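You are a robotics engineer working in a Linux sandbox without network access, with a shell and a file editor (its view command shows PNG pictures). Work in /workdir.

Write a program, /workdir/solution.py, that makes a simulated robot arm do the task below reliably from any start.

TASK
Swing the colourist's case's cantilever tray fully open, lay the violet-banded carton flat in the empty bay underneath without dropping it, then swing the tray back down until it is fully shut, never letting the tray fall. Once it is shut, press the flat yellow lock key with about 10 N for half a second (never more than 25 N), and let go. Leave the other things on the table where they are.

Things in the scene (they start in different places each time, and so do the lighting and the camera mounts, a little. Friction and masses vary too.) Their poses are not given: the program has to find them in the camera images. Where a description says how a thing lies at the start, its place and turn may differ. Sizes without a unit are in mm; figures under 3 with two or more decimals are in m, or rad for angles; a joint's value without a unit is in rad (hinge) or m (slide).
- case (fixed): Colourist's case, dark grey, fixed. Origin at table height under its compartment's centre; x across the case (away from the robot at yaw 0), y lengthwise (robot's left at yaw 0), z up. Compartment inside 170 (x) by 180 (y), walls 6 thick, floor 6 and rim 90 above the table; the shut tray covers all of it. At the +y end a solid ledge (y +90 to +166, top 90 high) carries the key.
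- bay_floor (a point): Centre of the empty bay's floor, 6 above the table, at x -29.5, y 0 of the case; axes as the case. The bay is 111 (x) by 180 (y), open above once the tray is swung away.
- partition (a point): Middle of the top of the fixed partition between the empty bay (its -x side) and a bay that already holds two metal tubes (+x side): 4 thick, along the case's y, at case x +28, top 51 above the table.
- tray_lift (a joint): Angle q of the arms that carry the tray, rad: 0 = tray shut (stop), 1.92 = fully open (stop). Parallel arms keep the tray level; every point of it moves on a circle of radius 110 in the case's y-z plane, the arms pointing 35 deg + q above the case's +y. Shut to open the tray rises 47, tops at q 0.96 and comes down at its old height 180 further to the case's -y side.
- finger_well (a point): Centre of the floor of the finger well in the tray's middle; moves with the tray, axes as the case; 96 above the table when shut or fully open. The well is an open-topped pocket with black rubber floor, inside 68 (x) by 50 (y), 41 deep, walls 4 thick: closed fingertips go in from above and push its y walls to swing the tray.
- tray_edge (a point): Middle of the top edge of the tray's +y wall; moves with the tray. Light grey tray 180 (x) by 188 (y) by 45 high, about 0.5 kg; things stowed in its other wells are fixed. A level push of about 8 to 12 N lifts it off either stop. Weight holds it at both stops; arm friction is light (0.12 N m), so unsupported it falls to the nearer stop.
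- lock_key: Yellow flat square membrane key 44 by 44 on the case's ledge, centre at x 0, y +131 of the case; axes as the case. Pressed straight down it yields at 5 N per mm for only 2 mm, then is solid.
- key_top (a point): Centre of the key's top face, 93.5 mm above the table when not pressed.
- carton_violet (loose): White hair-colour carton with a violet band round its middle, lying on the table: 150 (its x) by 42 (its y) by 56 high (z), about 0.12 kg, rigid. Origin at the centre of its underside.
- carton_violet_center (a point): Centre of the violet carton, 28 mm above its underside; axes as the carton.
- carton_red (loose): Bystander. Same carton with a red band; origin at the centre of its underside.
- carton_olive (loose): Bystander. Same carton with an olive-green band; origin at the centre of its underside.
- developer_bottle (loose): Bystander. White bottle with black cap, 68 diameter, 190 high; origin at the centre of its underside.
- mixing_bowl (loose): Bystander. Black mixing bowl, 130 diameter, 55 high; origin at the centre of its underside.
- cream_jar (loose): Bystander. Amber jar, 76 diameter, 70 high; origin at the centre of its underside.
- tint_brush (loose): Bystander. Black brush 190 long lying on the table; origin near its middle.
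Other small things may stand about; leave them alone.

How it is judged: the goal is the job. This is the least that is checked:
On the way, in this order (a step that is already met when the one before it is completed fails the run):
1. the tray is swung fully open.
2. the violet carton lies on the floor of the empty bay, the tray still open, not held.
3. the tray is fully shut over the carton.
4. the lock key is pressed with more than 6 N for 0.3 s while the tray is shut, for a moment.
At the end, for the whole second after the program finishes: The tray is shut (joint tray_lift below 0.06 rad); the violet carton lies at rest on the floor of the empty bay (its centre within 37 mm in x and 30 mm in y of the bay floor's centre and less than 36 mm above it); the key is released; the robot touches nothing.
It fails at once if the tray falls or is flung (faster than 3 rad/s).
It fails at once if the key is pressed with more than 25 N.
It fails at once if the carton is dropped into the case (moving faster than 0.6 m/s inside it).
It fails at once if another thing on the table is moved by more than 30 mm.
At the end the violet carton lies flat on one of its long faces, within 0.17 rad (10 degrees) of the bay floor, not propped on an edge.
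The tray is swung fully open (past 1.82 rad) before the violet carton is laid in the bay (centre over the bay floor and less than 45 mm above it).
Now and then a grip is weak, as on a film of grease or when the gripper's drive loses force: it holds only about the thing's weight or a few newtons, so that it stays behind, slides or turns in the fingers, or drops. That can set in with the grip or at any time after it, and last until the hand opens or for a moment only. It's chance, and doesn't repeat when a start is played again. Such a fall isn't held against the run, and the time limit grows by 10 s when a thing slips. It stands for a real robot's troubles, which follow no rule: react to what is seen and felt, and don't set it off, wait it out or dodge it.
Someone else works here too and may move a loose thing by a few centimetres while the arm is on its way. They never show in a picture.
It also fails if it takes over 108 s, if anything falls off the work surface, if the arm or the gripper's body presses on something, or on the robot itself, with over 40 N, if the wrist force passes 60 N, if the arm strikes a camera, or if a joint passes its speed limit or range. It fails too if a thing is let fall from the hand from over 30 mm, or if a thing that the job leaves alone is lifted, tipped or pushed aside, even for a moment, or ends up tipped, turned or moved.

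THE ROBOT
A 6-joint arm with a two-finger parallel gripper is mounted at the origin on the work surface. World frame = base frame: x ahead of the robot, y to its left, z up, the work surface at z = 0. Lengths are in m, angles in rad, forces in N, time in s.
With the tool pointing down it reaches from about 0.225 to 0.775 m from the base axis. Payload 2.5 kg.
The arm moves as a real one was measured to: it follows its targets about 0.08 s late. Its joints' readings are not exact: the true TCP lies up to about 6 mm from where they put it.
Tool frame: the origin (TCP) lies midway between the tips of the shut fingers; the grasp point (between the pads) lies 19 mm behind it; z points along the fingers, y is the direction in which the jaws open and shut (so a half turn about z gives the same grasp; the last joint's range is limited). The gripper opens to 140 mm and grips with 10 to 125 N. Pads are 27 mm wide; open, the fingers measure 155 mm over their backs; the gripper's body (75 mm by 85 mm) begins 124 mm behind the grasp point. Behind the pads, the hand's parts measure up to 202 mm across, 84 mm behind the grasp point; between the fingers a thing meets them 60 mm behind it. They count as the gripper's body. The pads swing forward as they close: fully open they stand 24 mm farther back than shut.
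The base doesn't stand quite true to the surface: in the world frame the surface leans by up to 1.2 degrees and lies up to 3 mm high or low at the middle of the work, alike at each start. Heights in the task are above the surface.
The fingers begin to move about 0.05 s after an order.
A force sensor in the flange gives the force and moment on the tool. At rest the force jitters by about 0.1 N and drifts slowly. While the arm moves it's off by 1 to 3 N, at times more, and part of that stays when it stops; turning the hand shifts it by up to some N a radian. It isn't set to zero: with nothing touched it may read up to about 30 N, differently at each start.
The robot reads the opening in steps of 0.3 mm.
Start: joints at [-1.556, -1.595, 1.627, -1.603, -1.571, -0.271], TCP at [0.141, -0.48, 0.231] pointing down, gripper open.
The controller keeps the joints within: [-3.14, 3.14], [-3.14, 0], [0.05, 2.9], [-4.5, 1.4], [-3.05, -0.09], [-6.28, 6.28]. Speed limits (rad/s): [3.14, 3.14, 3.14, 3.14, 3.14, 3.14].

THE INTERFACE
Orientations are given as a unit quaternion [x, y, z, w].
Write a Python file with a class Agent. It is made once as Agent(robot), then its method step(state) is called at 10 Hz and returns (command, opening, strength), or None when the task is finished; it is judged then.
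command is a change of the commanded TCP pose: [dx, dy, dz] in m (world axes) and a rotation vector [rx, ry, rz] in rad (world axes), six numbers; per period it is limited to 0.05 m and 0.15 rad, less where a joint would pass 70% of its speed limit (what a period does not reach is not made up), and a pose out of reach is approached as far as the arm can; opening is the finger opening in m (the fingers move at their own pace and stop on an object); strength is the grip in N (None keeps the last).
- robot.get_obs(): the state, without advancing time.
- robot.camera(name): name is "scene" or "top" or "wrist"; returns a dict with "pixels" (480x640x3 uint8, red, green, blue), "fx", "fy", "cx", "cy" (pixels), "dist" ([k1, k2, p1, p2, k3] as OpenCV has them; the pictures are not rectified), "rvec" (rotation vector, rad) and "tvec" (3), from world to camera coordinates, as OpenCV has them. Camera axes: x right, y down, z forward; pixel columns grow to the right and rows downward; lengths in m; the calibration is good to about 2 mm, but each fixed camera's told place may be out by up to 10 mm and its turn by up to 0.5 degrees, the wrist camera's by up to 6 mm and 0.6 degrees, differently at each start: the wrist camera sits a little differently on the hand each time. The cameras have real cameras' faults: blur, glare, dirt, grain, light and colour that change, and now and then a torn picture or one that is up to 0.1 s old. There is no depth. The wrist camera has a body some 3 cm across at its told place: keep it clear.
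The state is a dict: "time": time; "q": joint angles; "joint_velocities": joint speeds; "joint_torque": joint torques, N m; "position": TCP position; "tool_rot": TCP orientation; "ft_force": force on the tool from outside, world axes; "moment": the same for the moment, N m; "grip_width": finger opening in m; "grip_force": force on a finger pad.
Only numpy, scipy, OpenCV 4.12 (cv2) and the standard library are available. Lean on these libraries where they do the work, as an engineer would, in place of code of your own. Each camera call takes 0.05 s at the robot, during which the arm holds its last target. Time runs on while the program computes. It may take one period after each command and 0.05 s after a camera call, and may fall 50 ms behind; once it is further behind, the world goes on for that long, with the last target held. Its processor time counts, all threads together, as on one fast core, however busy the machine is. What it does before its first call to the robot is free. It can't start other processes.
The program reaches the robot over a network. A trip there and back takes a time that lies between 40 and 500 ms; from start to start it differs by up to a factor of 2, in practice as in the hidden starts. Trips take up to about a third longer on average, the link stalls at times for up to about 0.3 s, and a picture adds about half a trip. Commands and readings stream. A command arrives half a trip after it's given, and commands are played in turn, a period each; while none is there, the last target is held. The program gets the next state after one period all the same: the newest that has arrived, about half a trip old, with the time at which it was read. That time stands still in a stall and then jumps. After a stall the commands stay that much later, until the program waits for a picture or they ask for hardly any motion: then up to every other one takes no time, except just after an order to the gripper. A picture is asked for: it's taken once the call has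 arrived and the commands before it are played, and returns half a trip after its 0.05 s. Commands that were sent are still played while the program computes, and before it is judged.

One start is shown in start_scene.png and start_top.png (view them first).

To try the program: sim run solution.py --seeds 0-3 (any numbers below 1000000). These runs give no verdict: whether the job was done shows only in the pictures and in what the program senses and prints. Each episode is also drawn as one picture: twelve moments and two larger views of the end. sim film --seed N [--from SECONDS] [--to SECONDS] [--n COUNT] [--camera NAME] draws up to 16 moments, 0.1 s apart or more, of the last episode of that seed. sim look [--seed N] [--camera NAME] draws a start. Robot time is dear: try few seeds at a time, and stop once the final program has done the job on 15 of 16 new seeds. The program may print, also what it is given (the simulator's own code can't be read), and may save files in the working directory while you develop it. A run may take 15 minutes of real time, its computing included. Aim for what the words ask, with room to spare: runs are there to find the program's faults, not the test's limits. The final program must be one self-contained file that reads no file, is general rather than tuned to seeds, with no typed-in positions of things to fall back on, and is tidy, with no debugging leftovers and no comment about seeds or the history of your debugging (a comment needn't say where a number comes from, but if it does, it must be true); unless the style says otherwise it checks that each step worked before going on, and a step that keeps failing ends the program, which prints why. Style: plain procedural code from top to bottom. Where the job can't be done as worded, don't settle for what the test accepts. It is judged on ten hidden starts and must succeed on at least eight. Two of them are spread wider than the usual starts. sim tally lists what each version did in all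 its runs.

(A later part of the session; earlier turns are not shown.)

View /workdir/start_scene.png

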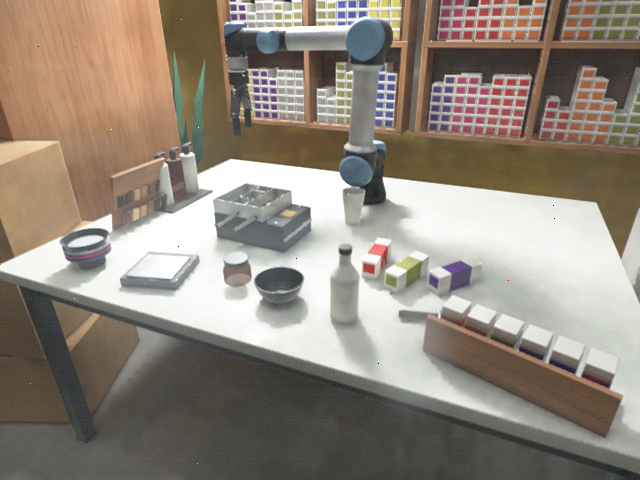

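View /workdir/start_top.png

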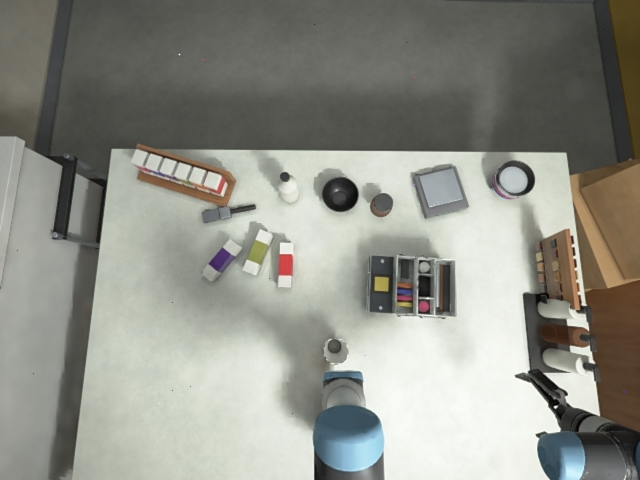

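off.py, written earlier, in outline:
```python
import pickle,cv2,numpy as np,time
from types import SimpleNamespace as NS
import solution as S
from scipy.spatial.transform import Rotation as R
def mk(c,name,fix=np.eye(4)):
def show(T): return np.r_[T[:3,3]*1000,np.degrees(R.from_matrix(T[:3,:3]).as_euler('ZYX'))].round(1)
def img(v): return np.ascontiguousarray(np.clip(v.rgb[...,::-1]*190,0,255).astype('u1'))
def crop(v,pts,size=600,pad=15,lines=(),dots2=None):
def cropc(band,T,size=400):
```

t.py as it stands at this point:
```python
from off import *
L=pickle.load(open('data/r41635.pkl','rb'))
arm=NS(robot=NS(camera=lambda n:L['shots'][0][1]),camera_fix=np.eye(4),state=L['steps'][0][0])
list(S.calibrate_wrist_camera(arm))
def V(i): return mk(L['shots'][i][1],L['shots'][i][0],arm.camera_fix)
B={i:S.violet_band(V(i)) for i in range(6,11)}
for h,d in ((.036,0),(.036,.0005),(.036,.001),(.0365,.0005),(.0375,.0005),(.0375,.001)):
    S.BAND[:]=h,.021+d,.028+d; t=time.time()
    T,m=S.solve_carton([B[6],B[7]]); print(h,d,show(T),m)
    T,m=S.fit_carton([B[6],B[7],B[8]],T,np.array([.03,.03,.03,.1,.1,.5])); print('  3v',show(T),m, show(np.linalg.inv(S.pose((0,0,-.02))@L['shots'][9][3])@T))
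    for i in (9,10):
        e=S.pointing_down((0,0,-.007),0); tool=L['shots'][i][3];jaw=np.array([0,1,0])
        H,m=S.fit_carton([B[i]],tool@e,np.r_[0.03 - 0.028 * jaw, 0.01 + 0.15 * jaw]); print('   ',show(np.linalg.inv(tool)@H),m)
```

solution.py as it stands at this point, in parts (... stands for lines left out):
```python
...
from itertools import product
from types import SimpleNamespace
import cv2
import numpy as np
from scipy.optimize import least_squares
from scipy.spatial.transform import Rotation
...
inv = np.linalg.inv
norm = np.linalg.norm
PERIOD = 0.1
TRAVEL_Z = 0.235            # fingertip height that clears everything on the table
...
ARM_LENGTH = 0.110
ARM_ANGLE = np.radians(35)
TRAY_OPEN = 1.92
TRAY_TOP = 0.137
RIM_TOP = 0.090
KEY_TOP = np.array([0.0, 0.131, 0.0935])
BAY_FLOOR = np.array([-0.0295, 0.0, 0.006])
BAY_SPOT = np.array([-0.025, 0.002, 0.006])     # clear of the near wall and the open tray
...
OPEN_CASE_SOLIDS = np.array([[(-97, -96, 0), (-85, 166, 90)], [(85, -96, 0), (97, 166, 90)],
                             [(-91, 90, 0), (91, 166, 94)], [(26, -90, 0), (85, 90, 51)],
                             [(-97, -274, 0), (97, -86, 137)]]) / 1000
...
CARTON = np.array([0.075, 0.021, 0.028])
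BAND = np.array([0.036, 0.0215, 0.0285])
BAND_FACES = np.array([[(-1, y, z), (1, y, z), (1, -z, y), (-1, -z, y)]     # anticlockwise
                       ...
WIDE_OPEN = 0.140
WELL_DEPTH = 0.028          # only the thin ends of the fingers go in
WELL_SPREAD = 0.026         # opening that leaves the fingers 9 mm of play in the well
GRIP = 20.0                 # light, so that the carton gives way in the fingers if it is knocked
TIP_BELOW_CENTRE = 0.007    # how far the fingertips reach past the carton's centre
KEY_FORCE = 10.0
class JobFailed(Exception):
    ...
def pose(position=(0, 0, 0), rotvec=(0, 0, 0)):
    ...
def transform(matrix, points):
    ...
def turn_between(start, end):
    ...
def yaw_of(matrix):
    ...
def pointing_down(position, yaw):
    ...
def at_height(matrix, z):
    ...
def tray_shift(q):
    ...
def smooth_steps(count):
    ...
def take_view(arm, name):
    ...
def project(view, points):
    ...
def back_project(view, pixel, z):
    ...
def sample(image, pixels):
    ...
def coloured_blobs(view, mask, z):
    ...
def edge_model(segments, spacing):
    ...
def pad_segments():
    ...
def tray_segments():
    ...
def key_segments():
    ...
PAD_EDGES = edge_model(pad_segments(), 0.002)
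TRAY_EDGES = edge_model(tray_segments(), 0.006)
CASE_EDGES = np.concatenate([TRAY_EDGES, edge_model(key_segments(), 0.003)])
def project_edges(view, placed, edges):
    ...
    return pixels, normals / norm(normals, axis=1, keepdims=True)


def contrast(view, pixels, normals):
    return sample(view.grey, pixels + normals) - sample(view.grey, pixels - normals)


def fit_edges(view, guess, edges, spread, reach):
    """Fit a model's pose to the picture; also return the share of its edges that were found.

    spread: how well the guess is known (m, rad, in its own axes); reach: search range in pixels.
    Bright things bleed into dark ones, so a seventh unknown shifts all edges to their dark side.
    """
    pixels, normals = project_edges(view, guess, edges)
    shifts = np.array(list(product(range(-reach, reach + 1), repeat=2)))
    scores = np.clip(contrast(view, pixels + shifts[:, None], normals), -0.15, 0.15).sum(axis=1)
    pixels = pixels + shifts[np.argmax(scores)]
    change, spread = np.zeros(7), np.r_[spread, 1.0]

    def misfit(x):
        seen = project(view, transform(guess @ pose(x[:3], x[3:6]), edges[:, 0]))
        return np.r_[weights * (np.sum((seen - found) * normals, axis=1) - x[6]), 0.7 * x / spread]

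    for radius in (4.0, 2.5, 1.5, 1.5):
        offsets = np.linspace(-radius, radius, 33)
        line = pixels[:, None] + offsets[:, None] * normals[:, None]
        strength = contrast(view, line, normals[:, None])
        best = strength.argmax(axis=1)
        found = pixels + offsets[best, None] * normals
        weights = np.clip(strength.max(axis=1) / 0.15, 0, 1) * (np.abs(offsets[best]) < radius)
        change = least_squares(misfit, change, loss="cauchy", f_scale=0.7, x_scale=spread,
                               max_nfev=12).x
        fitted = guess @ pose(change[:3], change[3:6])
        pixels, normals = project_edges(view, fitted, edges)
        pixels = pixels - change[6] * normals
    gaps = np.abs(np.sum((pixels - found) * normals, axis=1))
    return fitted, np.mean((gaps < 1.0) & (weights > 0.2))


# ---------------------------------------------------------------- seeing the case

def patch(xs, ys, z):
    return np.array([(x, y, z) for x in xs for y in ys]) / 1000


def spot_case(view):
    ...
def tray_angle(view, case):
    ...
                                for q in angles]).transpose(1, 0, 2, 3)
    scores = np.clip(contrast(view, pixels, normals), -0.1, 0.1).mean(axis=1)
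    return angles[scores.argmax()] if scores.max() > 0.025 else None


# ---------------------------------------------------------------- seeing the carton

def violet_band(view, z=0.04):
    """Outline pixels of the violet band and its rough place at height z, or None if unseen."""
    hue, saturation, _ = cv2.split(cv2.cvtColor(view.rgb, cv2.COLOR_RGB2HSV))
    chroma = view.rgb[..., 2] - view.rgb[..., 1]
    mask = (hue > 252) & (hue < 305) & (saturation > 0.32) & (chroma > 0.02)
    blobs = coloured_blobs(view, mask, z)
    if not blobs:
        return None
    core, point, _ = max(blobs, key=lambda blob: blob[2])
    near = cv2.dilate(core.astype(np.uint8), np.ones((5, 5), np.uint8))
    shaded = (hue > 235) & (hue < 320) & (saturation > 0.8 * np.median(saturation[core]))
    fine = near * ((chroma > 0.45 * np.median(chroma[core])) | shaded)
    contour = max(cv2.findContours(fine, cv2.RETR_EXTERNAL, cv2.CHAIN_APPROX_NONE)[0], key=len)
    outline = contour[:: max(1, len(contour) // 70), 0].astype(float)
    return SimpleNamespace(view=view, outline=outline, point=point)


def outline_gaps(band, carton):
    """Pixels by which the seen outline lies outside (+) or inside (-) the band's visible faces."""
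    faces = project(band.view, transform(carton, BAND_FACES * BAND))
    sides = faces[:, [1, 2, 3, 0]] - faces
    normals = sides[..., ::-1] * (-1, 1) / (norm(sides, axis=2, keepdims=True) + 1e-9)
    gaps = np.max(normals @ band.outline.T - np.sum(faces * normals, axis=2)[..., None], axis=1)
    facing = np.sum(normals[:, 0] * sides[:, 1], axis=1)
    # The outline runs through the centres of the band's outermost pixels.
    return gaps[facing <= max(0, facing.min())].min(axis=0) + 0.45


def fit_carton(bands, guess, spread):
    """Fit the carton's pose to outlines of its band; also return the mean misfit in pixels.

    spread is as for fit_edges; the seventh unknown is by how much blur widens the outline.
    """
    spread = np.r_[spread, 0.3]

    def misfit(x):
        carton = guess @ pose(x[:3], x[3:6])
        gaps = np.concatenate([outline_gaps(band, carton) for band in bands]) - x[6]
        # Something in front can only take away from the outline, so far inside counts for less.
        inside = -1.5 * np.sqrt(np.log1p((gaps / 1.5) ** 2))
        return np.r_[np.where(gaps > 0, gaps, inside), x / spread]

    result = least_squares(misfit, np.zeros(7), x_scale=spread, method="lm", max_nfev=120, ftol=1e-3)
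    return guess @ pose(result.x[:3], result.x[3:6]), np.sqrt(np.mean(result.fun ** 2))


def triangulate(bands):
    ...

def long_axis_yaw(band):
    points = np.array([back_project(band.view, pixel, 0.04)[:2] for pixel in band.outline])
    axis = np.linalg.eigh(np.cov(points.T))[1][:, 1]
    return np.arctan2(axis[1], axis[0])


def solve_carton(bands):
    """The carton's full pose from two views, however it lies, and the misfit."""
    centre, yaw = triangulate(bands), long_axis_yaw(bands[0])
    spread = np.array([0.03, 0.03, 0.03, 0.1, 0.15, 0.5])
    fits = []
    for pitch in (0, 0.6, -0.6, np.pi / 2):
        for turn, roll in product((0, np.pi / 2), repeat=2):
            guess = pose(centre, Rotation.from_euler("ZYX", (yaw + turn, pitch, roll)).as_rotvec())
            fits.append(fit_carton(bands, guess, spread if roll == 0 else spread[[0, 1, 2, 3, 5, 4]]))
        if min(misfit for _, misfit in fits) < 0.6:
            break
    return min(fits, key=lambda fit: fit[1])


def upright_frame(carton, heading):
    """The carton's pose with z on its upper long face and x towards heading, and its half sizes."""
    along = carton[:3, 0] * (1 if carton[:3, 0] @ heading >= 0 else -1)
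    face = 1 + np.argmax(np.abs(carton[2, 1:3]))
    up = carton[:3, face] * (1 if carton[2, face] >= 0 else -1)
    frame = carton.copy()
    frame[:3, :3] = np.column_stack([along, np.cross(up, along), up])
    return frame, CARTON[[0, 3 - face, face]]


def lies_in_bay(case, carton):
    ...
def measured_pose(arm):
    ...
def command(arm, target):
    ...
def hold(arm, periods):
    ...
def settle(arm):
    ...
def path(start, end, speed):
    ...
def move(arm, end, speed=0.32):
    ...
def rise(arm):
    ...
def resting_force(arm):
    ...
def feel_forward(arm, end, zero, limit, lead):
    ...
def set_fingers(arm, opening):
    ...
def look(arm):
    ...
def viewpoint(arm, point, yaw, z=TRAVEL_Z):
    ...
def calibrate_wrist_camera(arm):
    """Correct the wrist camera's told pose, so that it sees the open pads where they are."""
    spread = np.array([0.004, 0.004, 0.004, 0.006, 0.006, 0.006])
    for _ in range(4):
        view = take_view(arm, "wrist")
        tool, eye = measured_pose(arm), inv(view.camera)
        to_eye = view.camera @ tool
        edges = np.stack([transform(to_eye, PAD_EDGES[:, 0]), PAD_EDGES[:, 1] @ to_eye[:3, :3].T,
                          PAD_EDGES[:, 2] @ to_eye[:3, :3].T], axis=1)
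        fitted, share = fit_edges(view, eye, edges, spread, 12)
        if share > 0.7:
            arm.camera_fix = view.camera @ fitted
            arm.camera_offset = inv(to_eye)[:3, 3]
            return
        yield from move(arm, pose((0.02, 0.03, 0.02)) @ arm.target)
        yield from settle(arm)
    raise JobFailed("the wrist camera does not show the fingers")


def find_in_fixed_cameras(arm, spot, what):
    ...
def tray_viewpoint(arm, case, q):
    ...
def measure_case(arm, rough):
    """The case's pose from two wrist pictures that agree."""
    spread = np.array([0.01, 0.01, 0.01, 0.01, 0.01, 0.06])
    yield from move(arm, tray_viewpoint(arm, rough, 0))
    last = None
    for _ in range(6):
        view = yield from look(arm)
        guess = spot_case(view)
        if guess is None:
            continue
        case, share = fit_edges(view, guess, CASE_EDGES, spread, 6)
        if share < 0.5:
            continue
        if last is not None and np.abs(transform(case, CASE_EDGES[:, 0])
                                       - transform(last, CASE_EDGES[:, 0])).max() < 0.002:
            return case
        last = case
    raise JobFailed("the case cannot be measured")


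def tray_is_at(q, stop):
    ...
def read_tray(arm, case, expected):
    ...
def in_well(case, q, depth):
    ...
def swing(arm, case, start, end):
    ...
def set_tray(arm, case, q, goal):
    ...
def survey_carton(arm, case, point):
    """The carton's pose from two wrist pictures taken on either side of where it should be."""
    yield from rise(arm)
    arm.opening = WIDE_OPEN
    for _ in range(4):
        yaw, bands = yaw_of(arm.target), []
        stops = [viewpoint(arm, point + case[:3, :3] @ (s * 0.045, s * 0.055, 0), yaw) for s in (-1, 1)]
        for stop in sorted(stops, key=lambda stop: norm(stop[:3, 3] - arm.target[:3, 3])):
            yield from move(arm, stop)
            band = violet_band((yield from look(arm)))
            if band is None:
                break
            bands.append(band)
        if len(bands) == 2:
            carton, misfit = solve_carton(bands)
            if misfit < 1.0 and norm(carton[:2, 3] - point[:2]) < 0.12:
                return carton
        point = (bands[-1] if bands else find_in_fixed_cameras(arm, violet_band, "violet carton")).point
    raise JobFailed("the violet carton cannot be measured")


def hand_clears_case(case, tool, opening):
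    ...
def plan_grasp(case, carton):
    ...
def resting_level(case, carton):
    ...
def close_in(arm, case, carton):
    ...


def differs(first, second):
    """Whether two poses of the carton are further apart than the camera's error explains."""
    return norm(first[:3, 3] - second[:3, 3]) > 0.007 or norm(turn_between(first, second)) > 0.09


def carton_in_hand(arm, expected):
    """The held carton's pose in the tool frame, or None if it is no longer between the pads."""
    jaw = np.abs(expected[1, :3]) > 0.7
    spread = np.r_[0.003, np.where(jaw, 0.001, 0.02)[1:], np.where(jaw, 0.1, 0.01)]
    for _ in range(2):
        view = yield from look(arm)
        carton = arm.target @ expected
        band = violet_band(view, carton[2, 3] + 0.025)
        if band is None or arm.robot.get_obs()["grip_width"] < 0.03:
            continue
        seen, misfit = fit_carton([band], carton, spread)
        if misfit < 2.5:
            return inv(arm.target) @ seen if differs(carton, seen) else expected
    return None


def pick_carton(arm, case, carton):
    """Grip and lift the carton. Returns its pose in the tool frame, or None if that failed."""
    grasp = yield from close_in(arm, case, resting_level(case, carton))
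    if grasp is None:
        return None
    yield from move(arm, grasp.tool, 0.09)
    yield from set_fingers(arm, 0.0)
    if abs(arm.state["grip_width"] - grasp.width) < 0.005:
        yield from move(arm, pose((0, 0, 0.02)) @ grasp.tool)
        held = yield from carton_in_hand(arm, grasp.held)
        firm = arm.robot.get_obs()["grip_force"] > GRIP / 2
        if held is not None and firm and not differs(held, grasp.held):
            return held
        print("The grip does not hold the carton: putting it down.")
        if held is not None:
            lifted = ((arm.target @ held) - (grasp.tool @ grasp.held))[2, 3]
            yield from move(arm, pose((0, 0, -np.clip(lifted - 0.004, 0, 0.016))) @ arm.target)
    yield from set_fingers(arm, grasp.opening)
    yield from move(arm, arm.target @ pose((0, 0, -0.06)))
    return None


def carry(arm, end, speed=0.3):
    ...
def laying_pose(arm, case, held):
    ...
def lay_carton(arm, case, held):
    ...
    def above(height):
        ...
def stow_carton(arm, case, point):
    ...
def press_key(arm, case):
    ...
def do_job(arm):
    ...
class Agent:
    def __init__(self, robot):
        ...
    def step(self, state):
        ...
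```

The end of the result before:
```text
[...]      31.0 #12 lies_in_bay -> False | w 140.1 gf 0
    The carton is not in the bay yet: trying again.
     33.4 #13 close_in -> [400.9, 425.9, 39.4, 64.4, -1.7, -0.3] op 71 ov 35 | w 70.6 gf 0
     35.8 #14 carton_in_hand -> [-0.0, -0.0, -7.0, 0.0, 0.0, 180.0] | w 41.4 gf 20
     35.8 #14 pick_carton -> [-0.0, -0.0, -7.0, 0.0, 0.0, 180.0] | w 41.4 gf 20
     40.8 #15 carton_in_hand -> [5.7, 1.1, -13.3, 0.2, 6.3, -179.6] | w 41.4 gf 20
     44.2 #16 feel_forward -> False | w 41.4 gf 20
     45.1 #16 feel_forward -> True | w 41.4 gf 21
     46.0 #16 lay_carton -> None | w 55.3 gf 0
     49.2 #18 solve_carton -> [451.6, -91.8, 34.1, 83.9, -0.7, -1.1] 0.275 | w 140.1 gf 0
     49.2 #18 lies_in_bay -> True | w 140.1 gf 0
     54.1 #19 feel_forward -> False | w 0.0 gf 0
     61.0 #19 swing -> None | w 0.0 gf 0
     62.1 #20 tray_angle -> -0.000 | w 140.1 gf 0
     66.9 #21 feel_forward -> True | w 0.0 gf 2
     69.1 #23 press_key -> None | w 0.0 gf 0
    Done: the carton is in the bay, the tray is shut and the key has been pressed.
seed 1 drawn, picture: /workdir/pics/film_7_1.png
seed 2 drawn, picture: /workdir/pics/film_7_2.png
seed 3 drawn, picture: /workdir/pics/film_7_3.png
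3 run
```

```bash
cd /workdir; cat > t.py <<'E'
from off import *
ims=[]
for fn,idx in (('r41635',(9,10,11,17)),('r67387',(9,10,15,16)),('r4718',(9,10,15,12))):
    L=pickle.load(open(f'data/{fn}.pkl','rb'))
    for i in idx:
        v=mk(L['shots'][i][1],'wrist',L['fix']); b=S.violet_band(v)
        ims.append(crop(v,np.array([[190,120],[440,370]]),450,0,dots2=b.outline))
tile(ims,4)
E
python3 t.py
```

View /workdir/m.png

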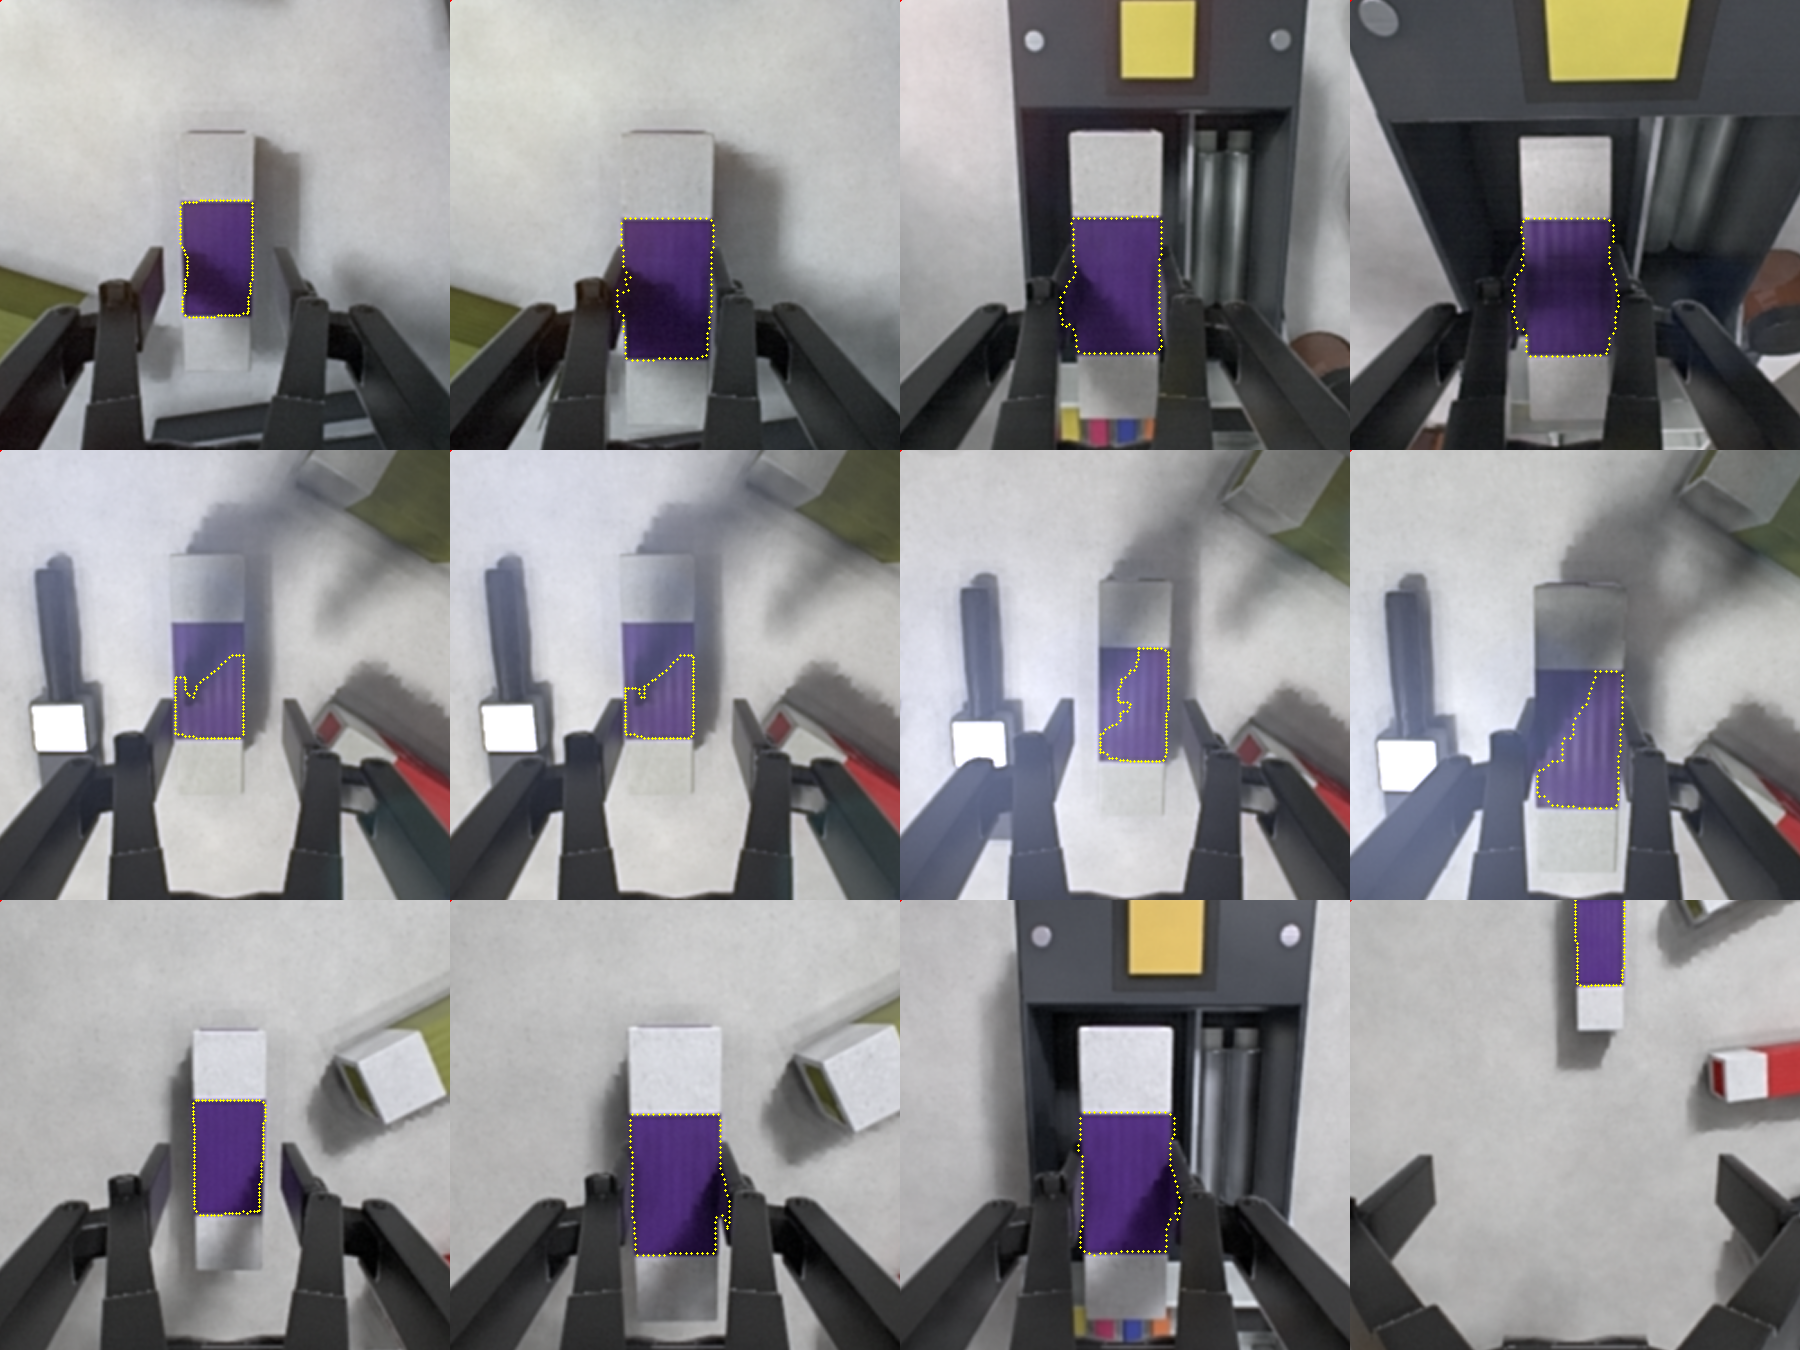

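```bash
cd /workdir; python3 - <<'E'
s=open('solution.py').read()
def rep(a,b):
    global s
    assert s.count(a)==1,(a,s.count(a)); s=s.replace(a,b)
def block(a,b,new):
    global s
    i=s.index(a); j=s.index(b,i); s=s[:i]+new+s[j:]
block("def fit_edges","# ---------------------------------------------------------------- seeing the case",'''def nearest_edges(view, pixels, normals, radius):
    """Where the strongest edge lies along each normal, and how far to trust it (0 to 1)."""
    offsets = np.linspace(-radius, radius, 33)
    line = pixels[:, None] + offsets[:, None] * normals[:, None]
    strength = contrast(view, line, normals[:, None])
    best = offsets[strength.argmax(axis=1)]
    trust = np.clip(strength.max(axis=1) / 0.12 - 0.1, 0, 1) * (np.abs(best) < radius)
    return pixels + best[:, None] * normals, trust


def fit_edges(sights, guess, spread, reach):
    """Fit a model's pose to (view, edges) pairs; also return the share of its edges found.

    spread: how well the guess is known (m, rad, in its own axes); reach: search range in pixels.
    Bright things bleed into dark ones, so a seventh unknown shifts all edges to their dark side.
    """
    def gaps(x):
        placed = guess @ pose(x[:3], x[3:6])
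        seen = np.concatenate([project(view, transform(placed, edges[:, 0])) for view, edges in sights])
        return np.sum((seen - found) * normals, axis=1) - x[6]

    shifts = np.array(list(product(range(-reach, reach + 1), repeat=2)))
    change, spread = np.zeros(7), np.r_[spread, 0.7]
    for radius in (4.0, 2.5, 1.5, 1.5):
        matches = []
        for view, edges in sights:
            pixels, normals = project_edges(view, guess @ pose(change[:3], change[3:6]), edges)
            pixels -= change[6] * normals
            if not change.any():
                scores = np.clip(contrast(view, pixels + shifts[:, None], normals), -0.05, 0.15)
                pixels += shifts[scores.sum(axis=1).argmax()]
            matches.append((normals, *nearest_edges(view, pixels, normals, radius)))
        normals, found, trust = map(np.concatenate, zip(*matches))
        change = least_squares(lambda x: np.r_[trust * gaps(x), 0.7 * x / spread], change,
                               loss="cauchy", f_scale=0.7, x_scale=spread, max_nfev=12).x
    return guess @ pose(change[:3], change[3:6]), np.mean((np.abs(gaps(change)) < 1) & (trust > 0.2))


''')
rep("fit_edges(view, eye, edges, spread, 12)","fit_edges([(view, edges)], eye, spread, 12)")
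rep("fit_edges(view, guess, CASE_EDGES, spread, 6)","fit_edges([(view, CASE_EDGES)], guess, spread, 6)")
block("def violet_band","def outline_gaps",'''def violet_band(view, z=0.04):
    """Outline pixels of the violet band and its rough place at height z, or None if unseen."""
    red, green, blue = cv2.split(view.rgb)
    violet = np.minimum(2 * (red - green), blue - green) / (green + 0.15) * (blue > red)
    blobs = coloured_blobs(view, violet > 0.17, z)
    if not blobs:
        return None
    core, point, _ = max(blobs, key=lambda blob: blob[2] * violet[blob[0]].mean())
    fine = core & (violet > 0.3 * np.percentile(violet[core], 75))
    contours = cv2.findContours(fine.astype(np.uint8), cv2.RETR_EXTERNAL, cv2.CHAIN_APPROX_NONE)[0]
    contour = max(contours, key=len)
    outline = contour[:: max(1, len(contour) // 60), 0].astype(float)
    return SimpleNamespace(view=view, outline=outline, point=point)


''')
rep("def fit_carton(bands","def fit_outline(bands")
rep("fits.append(fit_carton(","fits.append(fit_outline(")
rep('''def upright_frame(''','''def carton_edges(view, carton):
    """The carton's edges that face a camera: the band's borders and the outline of the whole.

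    The band shows only against something light, and the white ends only against something dark.
    """
    eye = transform(inv(view.camera @ carton), np.zeros(3))
    along, segments = np.array([1, 0, 0]), []
    length, band = 1000 * CARTON[0], 1000 * BAND[0]
    outwards = np.array([(0, 1, 0), (0, 0, 1), (0, -1, 0), (0, 0, -1)])
    facing = [out @ eye > np.abs(out) @ CARTON + 0.004 for out in outwards]
    for face, s in product(np.flatnonzero(facing), (-1, 1)):
        side = outwards[(face + s) % 4]
        middle, half = 1000 * CARTON * outwards[face], 1000 * CARTON * side
        segments.append((middle + s * band * along - 0.85 * half,
                         middle + s * band * along + 0.85 * half, s * along))
        if s * eye[0] < CARTON[0] + 0.004:
            segments.append((middle + s * length * along - 0.8 * half,
                             middle + s * length * along + 0.8 * half, -s * along))
        if not facing[(face + s) % 4]:
            for start, end, bright in ((3 - band, band - 3, side), (band + 3, length - 3, -side),
                                       (3 - length, -band - 3, -side)):
                segments.append((middle + half + start * along, middle + half + end * along, bright))
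    return edge_model(segments, 0.003)


def fit_carton(views, guesses, spread, reach):
    """The best edge fit of the carton from any of several guesses, and its share of edges found."""
    fits = [fit_edges([(view, carton_edges(view, guess)) for view in views], guess, spread, reach)
            for guess in guesses]
    return max(fits, key=lambda fit: fit[1])


def upright_frame(''')
open('solution.py','w').write(s)
E
cat >> off.py <<'E'
def crope(v,T,size=300,band=None):
    pts=S.project(v,S.transform(T,S.carton_edges(v,T)[:,0])); c=pts.mean(0); r=abs(pts-c).max()
    return crop(v,np.r_[pts,[c-r,c+r]],size,8,dots2=None if band is None else band.outline)
E
cat > t.py <<'E'
from off import *
inv=np.linalg.inv
ims=[]
for fn in ('r41635','r67387','r4718'):
    L=pickle.load(open(f'data/{fn}.pkl','rb')); print(fn)
    def V(i): return mk(L['shots'][i][1],L['shots'][i][0],L['fix'])
    for t,i,n,r in L['calls']:
        if n=='solve_carton':
            B=[S.violet_band(V(j)) for j in (i-1,i)]; T0,m=S.solve_carton(B)
            T,sh=S.fit_carton([b.view for b in B],[T0],np.array([.01,.01,.01,.1,.1,.1]),1)
            print(i,'survey',show(T0),'%.2f'%m,show(T),'%.2f'%sh); ims.append(crope(B[1].view,T,200,B[1]))
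        if n=='close_in':
            if r is None: i-=3
            v=V(i);b=S.violet_band(v,T[2,3]+.025);sp=np.array([.05,.05,.001,.005,.005,.5])
            sh0=S.pose((*(b.point-T[:3,3])[:2],0))@T
            T0,m=S.fit_outline([b],sh0,sp)
            C,sh=S.fit_carton([v],[T,T0],sp,6); print(i,'close ',show(T0),'%.2f'%m,show(C),'%.2f'%sh); ims.append(crope(v,C,200,b)); G=r
        if n=='carton_in_hand':
            v=V(i);tool=L['shots'][i][3]
            H,sh=S.fit_carton([v],[tool@G.held],np.array([.01,.002,.01,.01,.15,.02]),6); print(i,'hand  ',show(inv(G.held)@inv(tool)@H),'%.2f'%sh); ims.append(crope(v,H,200))
tile(ims,8)
E
python3 t.py
```

View /workdir/m.png

```text
r41635
8 survey [556.2 240.1  32.1  91.8  -2.   -0.9] 0.45 [555.6 239.8  31.8  91.4  -1.2  -1.3] 0.87
9 close  [554.8 237.1  32.2  91.8  -1.   -1.3] 0.56 [554.6 236.4  32.   90.9  -1.   -1.3] 0.86
10 hand   [-3.   0.1 -1.5 -0.5  4.1  0. ] 0.68
11 hand   [ 1.1  0.2 -2.4 -0.2 -1.8 -0.1] 0.72
14 survey [603.1 -79.2  76.1  99.7  36.9  -1.8] 0.53 [602.2 -77.9  71.6  99.7  34.5   0.1] 0.61
16 close  [600.6 -68.8  78.8  99.7  34.3   0.1] 0.66 [601.8 -75.9  73.3  99.6  34.4   0.1] 0.59
17 hand   [-1.9  0.1 -6.5  0.1 -0.6 -0. ] 0.71
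19 survey [605.7 -79.6  33.  101.4  -6.4  -2. ] 0.44 [605.2 -81.3  35.1 101.3  -1.7   0.5] 0.64
r67387
8 survey [560.7 344.9  36.4 109.    2.8   0.9] 0.55 [563.1 348.   37.7 108.6  -0.9  -3.4] 0.71
9 close  [570.6 356.7  37.1 110.   -0.8  -3.4] 1.86 [570.1 357.7  37.3 110.   -0.8  -3.4] 0.24
14 survey [570.7 338.   39.3 109.1  -5.4  16.9] 0.60 [575.4 336.   32.9 109.2   2.6  10.2] 0.58
15 close  [572.5 334.2  32.8 109.3   2.5  10.2] 1.85 [574.  334.8  33.7 108.7   2.6   4.5] 0.49
16 hand   [-8.9 -3.4 14.9 -0.4  6.7 -0.1] 0.48
18 survey [570.1 332.1  35.6 109.8   6.4  16.4] 0.57 [574.1 331.7  30.7 111.1  10.4  14.8] 0.53
19 close  [569.2 330.7  33.7 114.7   9.   15.4] 2.09 [572.1 335.7  32.  109.7   9.8   4.1] 0.42
20 hand   [-8.4 -3.5 14.2 -0.4  6.2 -0.1] 0.49
22 survey [568.7 333.7  33.5 109.1   3.1  14.5] 0.58 [570.  335.   34.4 108.8   3.   11. ] 0.53
23 close  [568.7 333.7  33.8 110.4   2.6  11.1] 1.92 [570.4 334.   34.8 108.1   3.    3.4] 0.52
24 hand   [-8.3 -3.6 14.1 -0.2  6.  -0.1] 0.50
26 survey [566.7 332.4  33.5 109.5   6.3  14.2] 0.55 [568.8 332.2  29.7 110.    7.6  14. ] 0.54
27 close  [564.4 332.   31.5 113.4   6.5  14.4] 2.00 [567.5 336.   30.2 108.7   7.2   4. ] 0.51
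28 hand   [-8.4 -3.7 14.4  0.1  5.8 -0. ] 0.53
30 survey [563.3 330.7  37.2 109.3   7.7  18.7] 0.55 [567.9 330.8  31.9 110.9  10.1  14.8] 0.54
r4718
8 survey [396.1 431.4  35.6  63.1  -2.9  -1. ] 0.51 [396.4 431.3  36.9  63.1  -2.6  -0.7] 0.88
9 close  [396.4 428.4  36.6  63.1  -2.5  -0.7] 0.31 [396.5 427.9  35.7  62.9  -2.5  -0.7] 0.85
10 hand   [-0.9  0.  -1.8  0.2 -0.8 -0.1] 0.78
12 survey [395.8 429.9  35.6  63.6  -4.4  -3.4] 0.46 [395.3 428.9  36.9  63.8  -1.5  -1.7] 0.89
13 close  [396.  427.4  36.8  63.9  -1.5  -1.6] 0.32 [395.8 427.   34.9  63.2  -1.5  -1.6] 0.89
14 hand   [-1.5  0.  -4.3 -0.2  0.5  0. ] 0.74
15 hand   [-0.2 -0.2 -2.2  0.  -0.4 -0.1] 0.72
18 survey [451.6 -89.4  34.2  84.3  -7.    0.7] 0.44 [452.8 -91.3  33.1  84.7  -1.8  -2.2] 0.65
```

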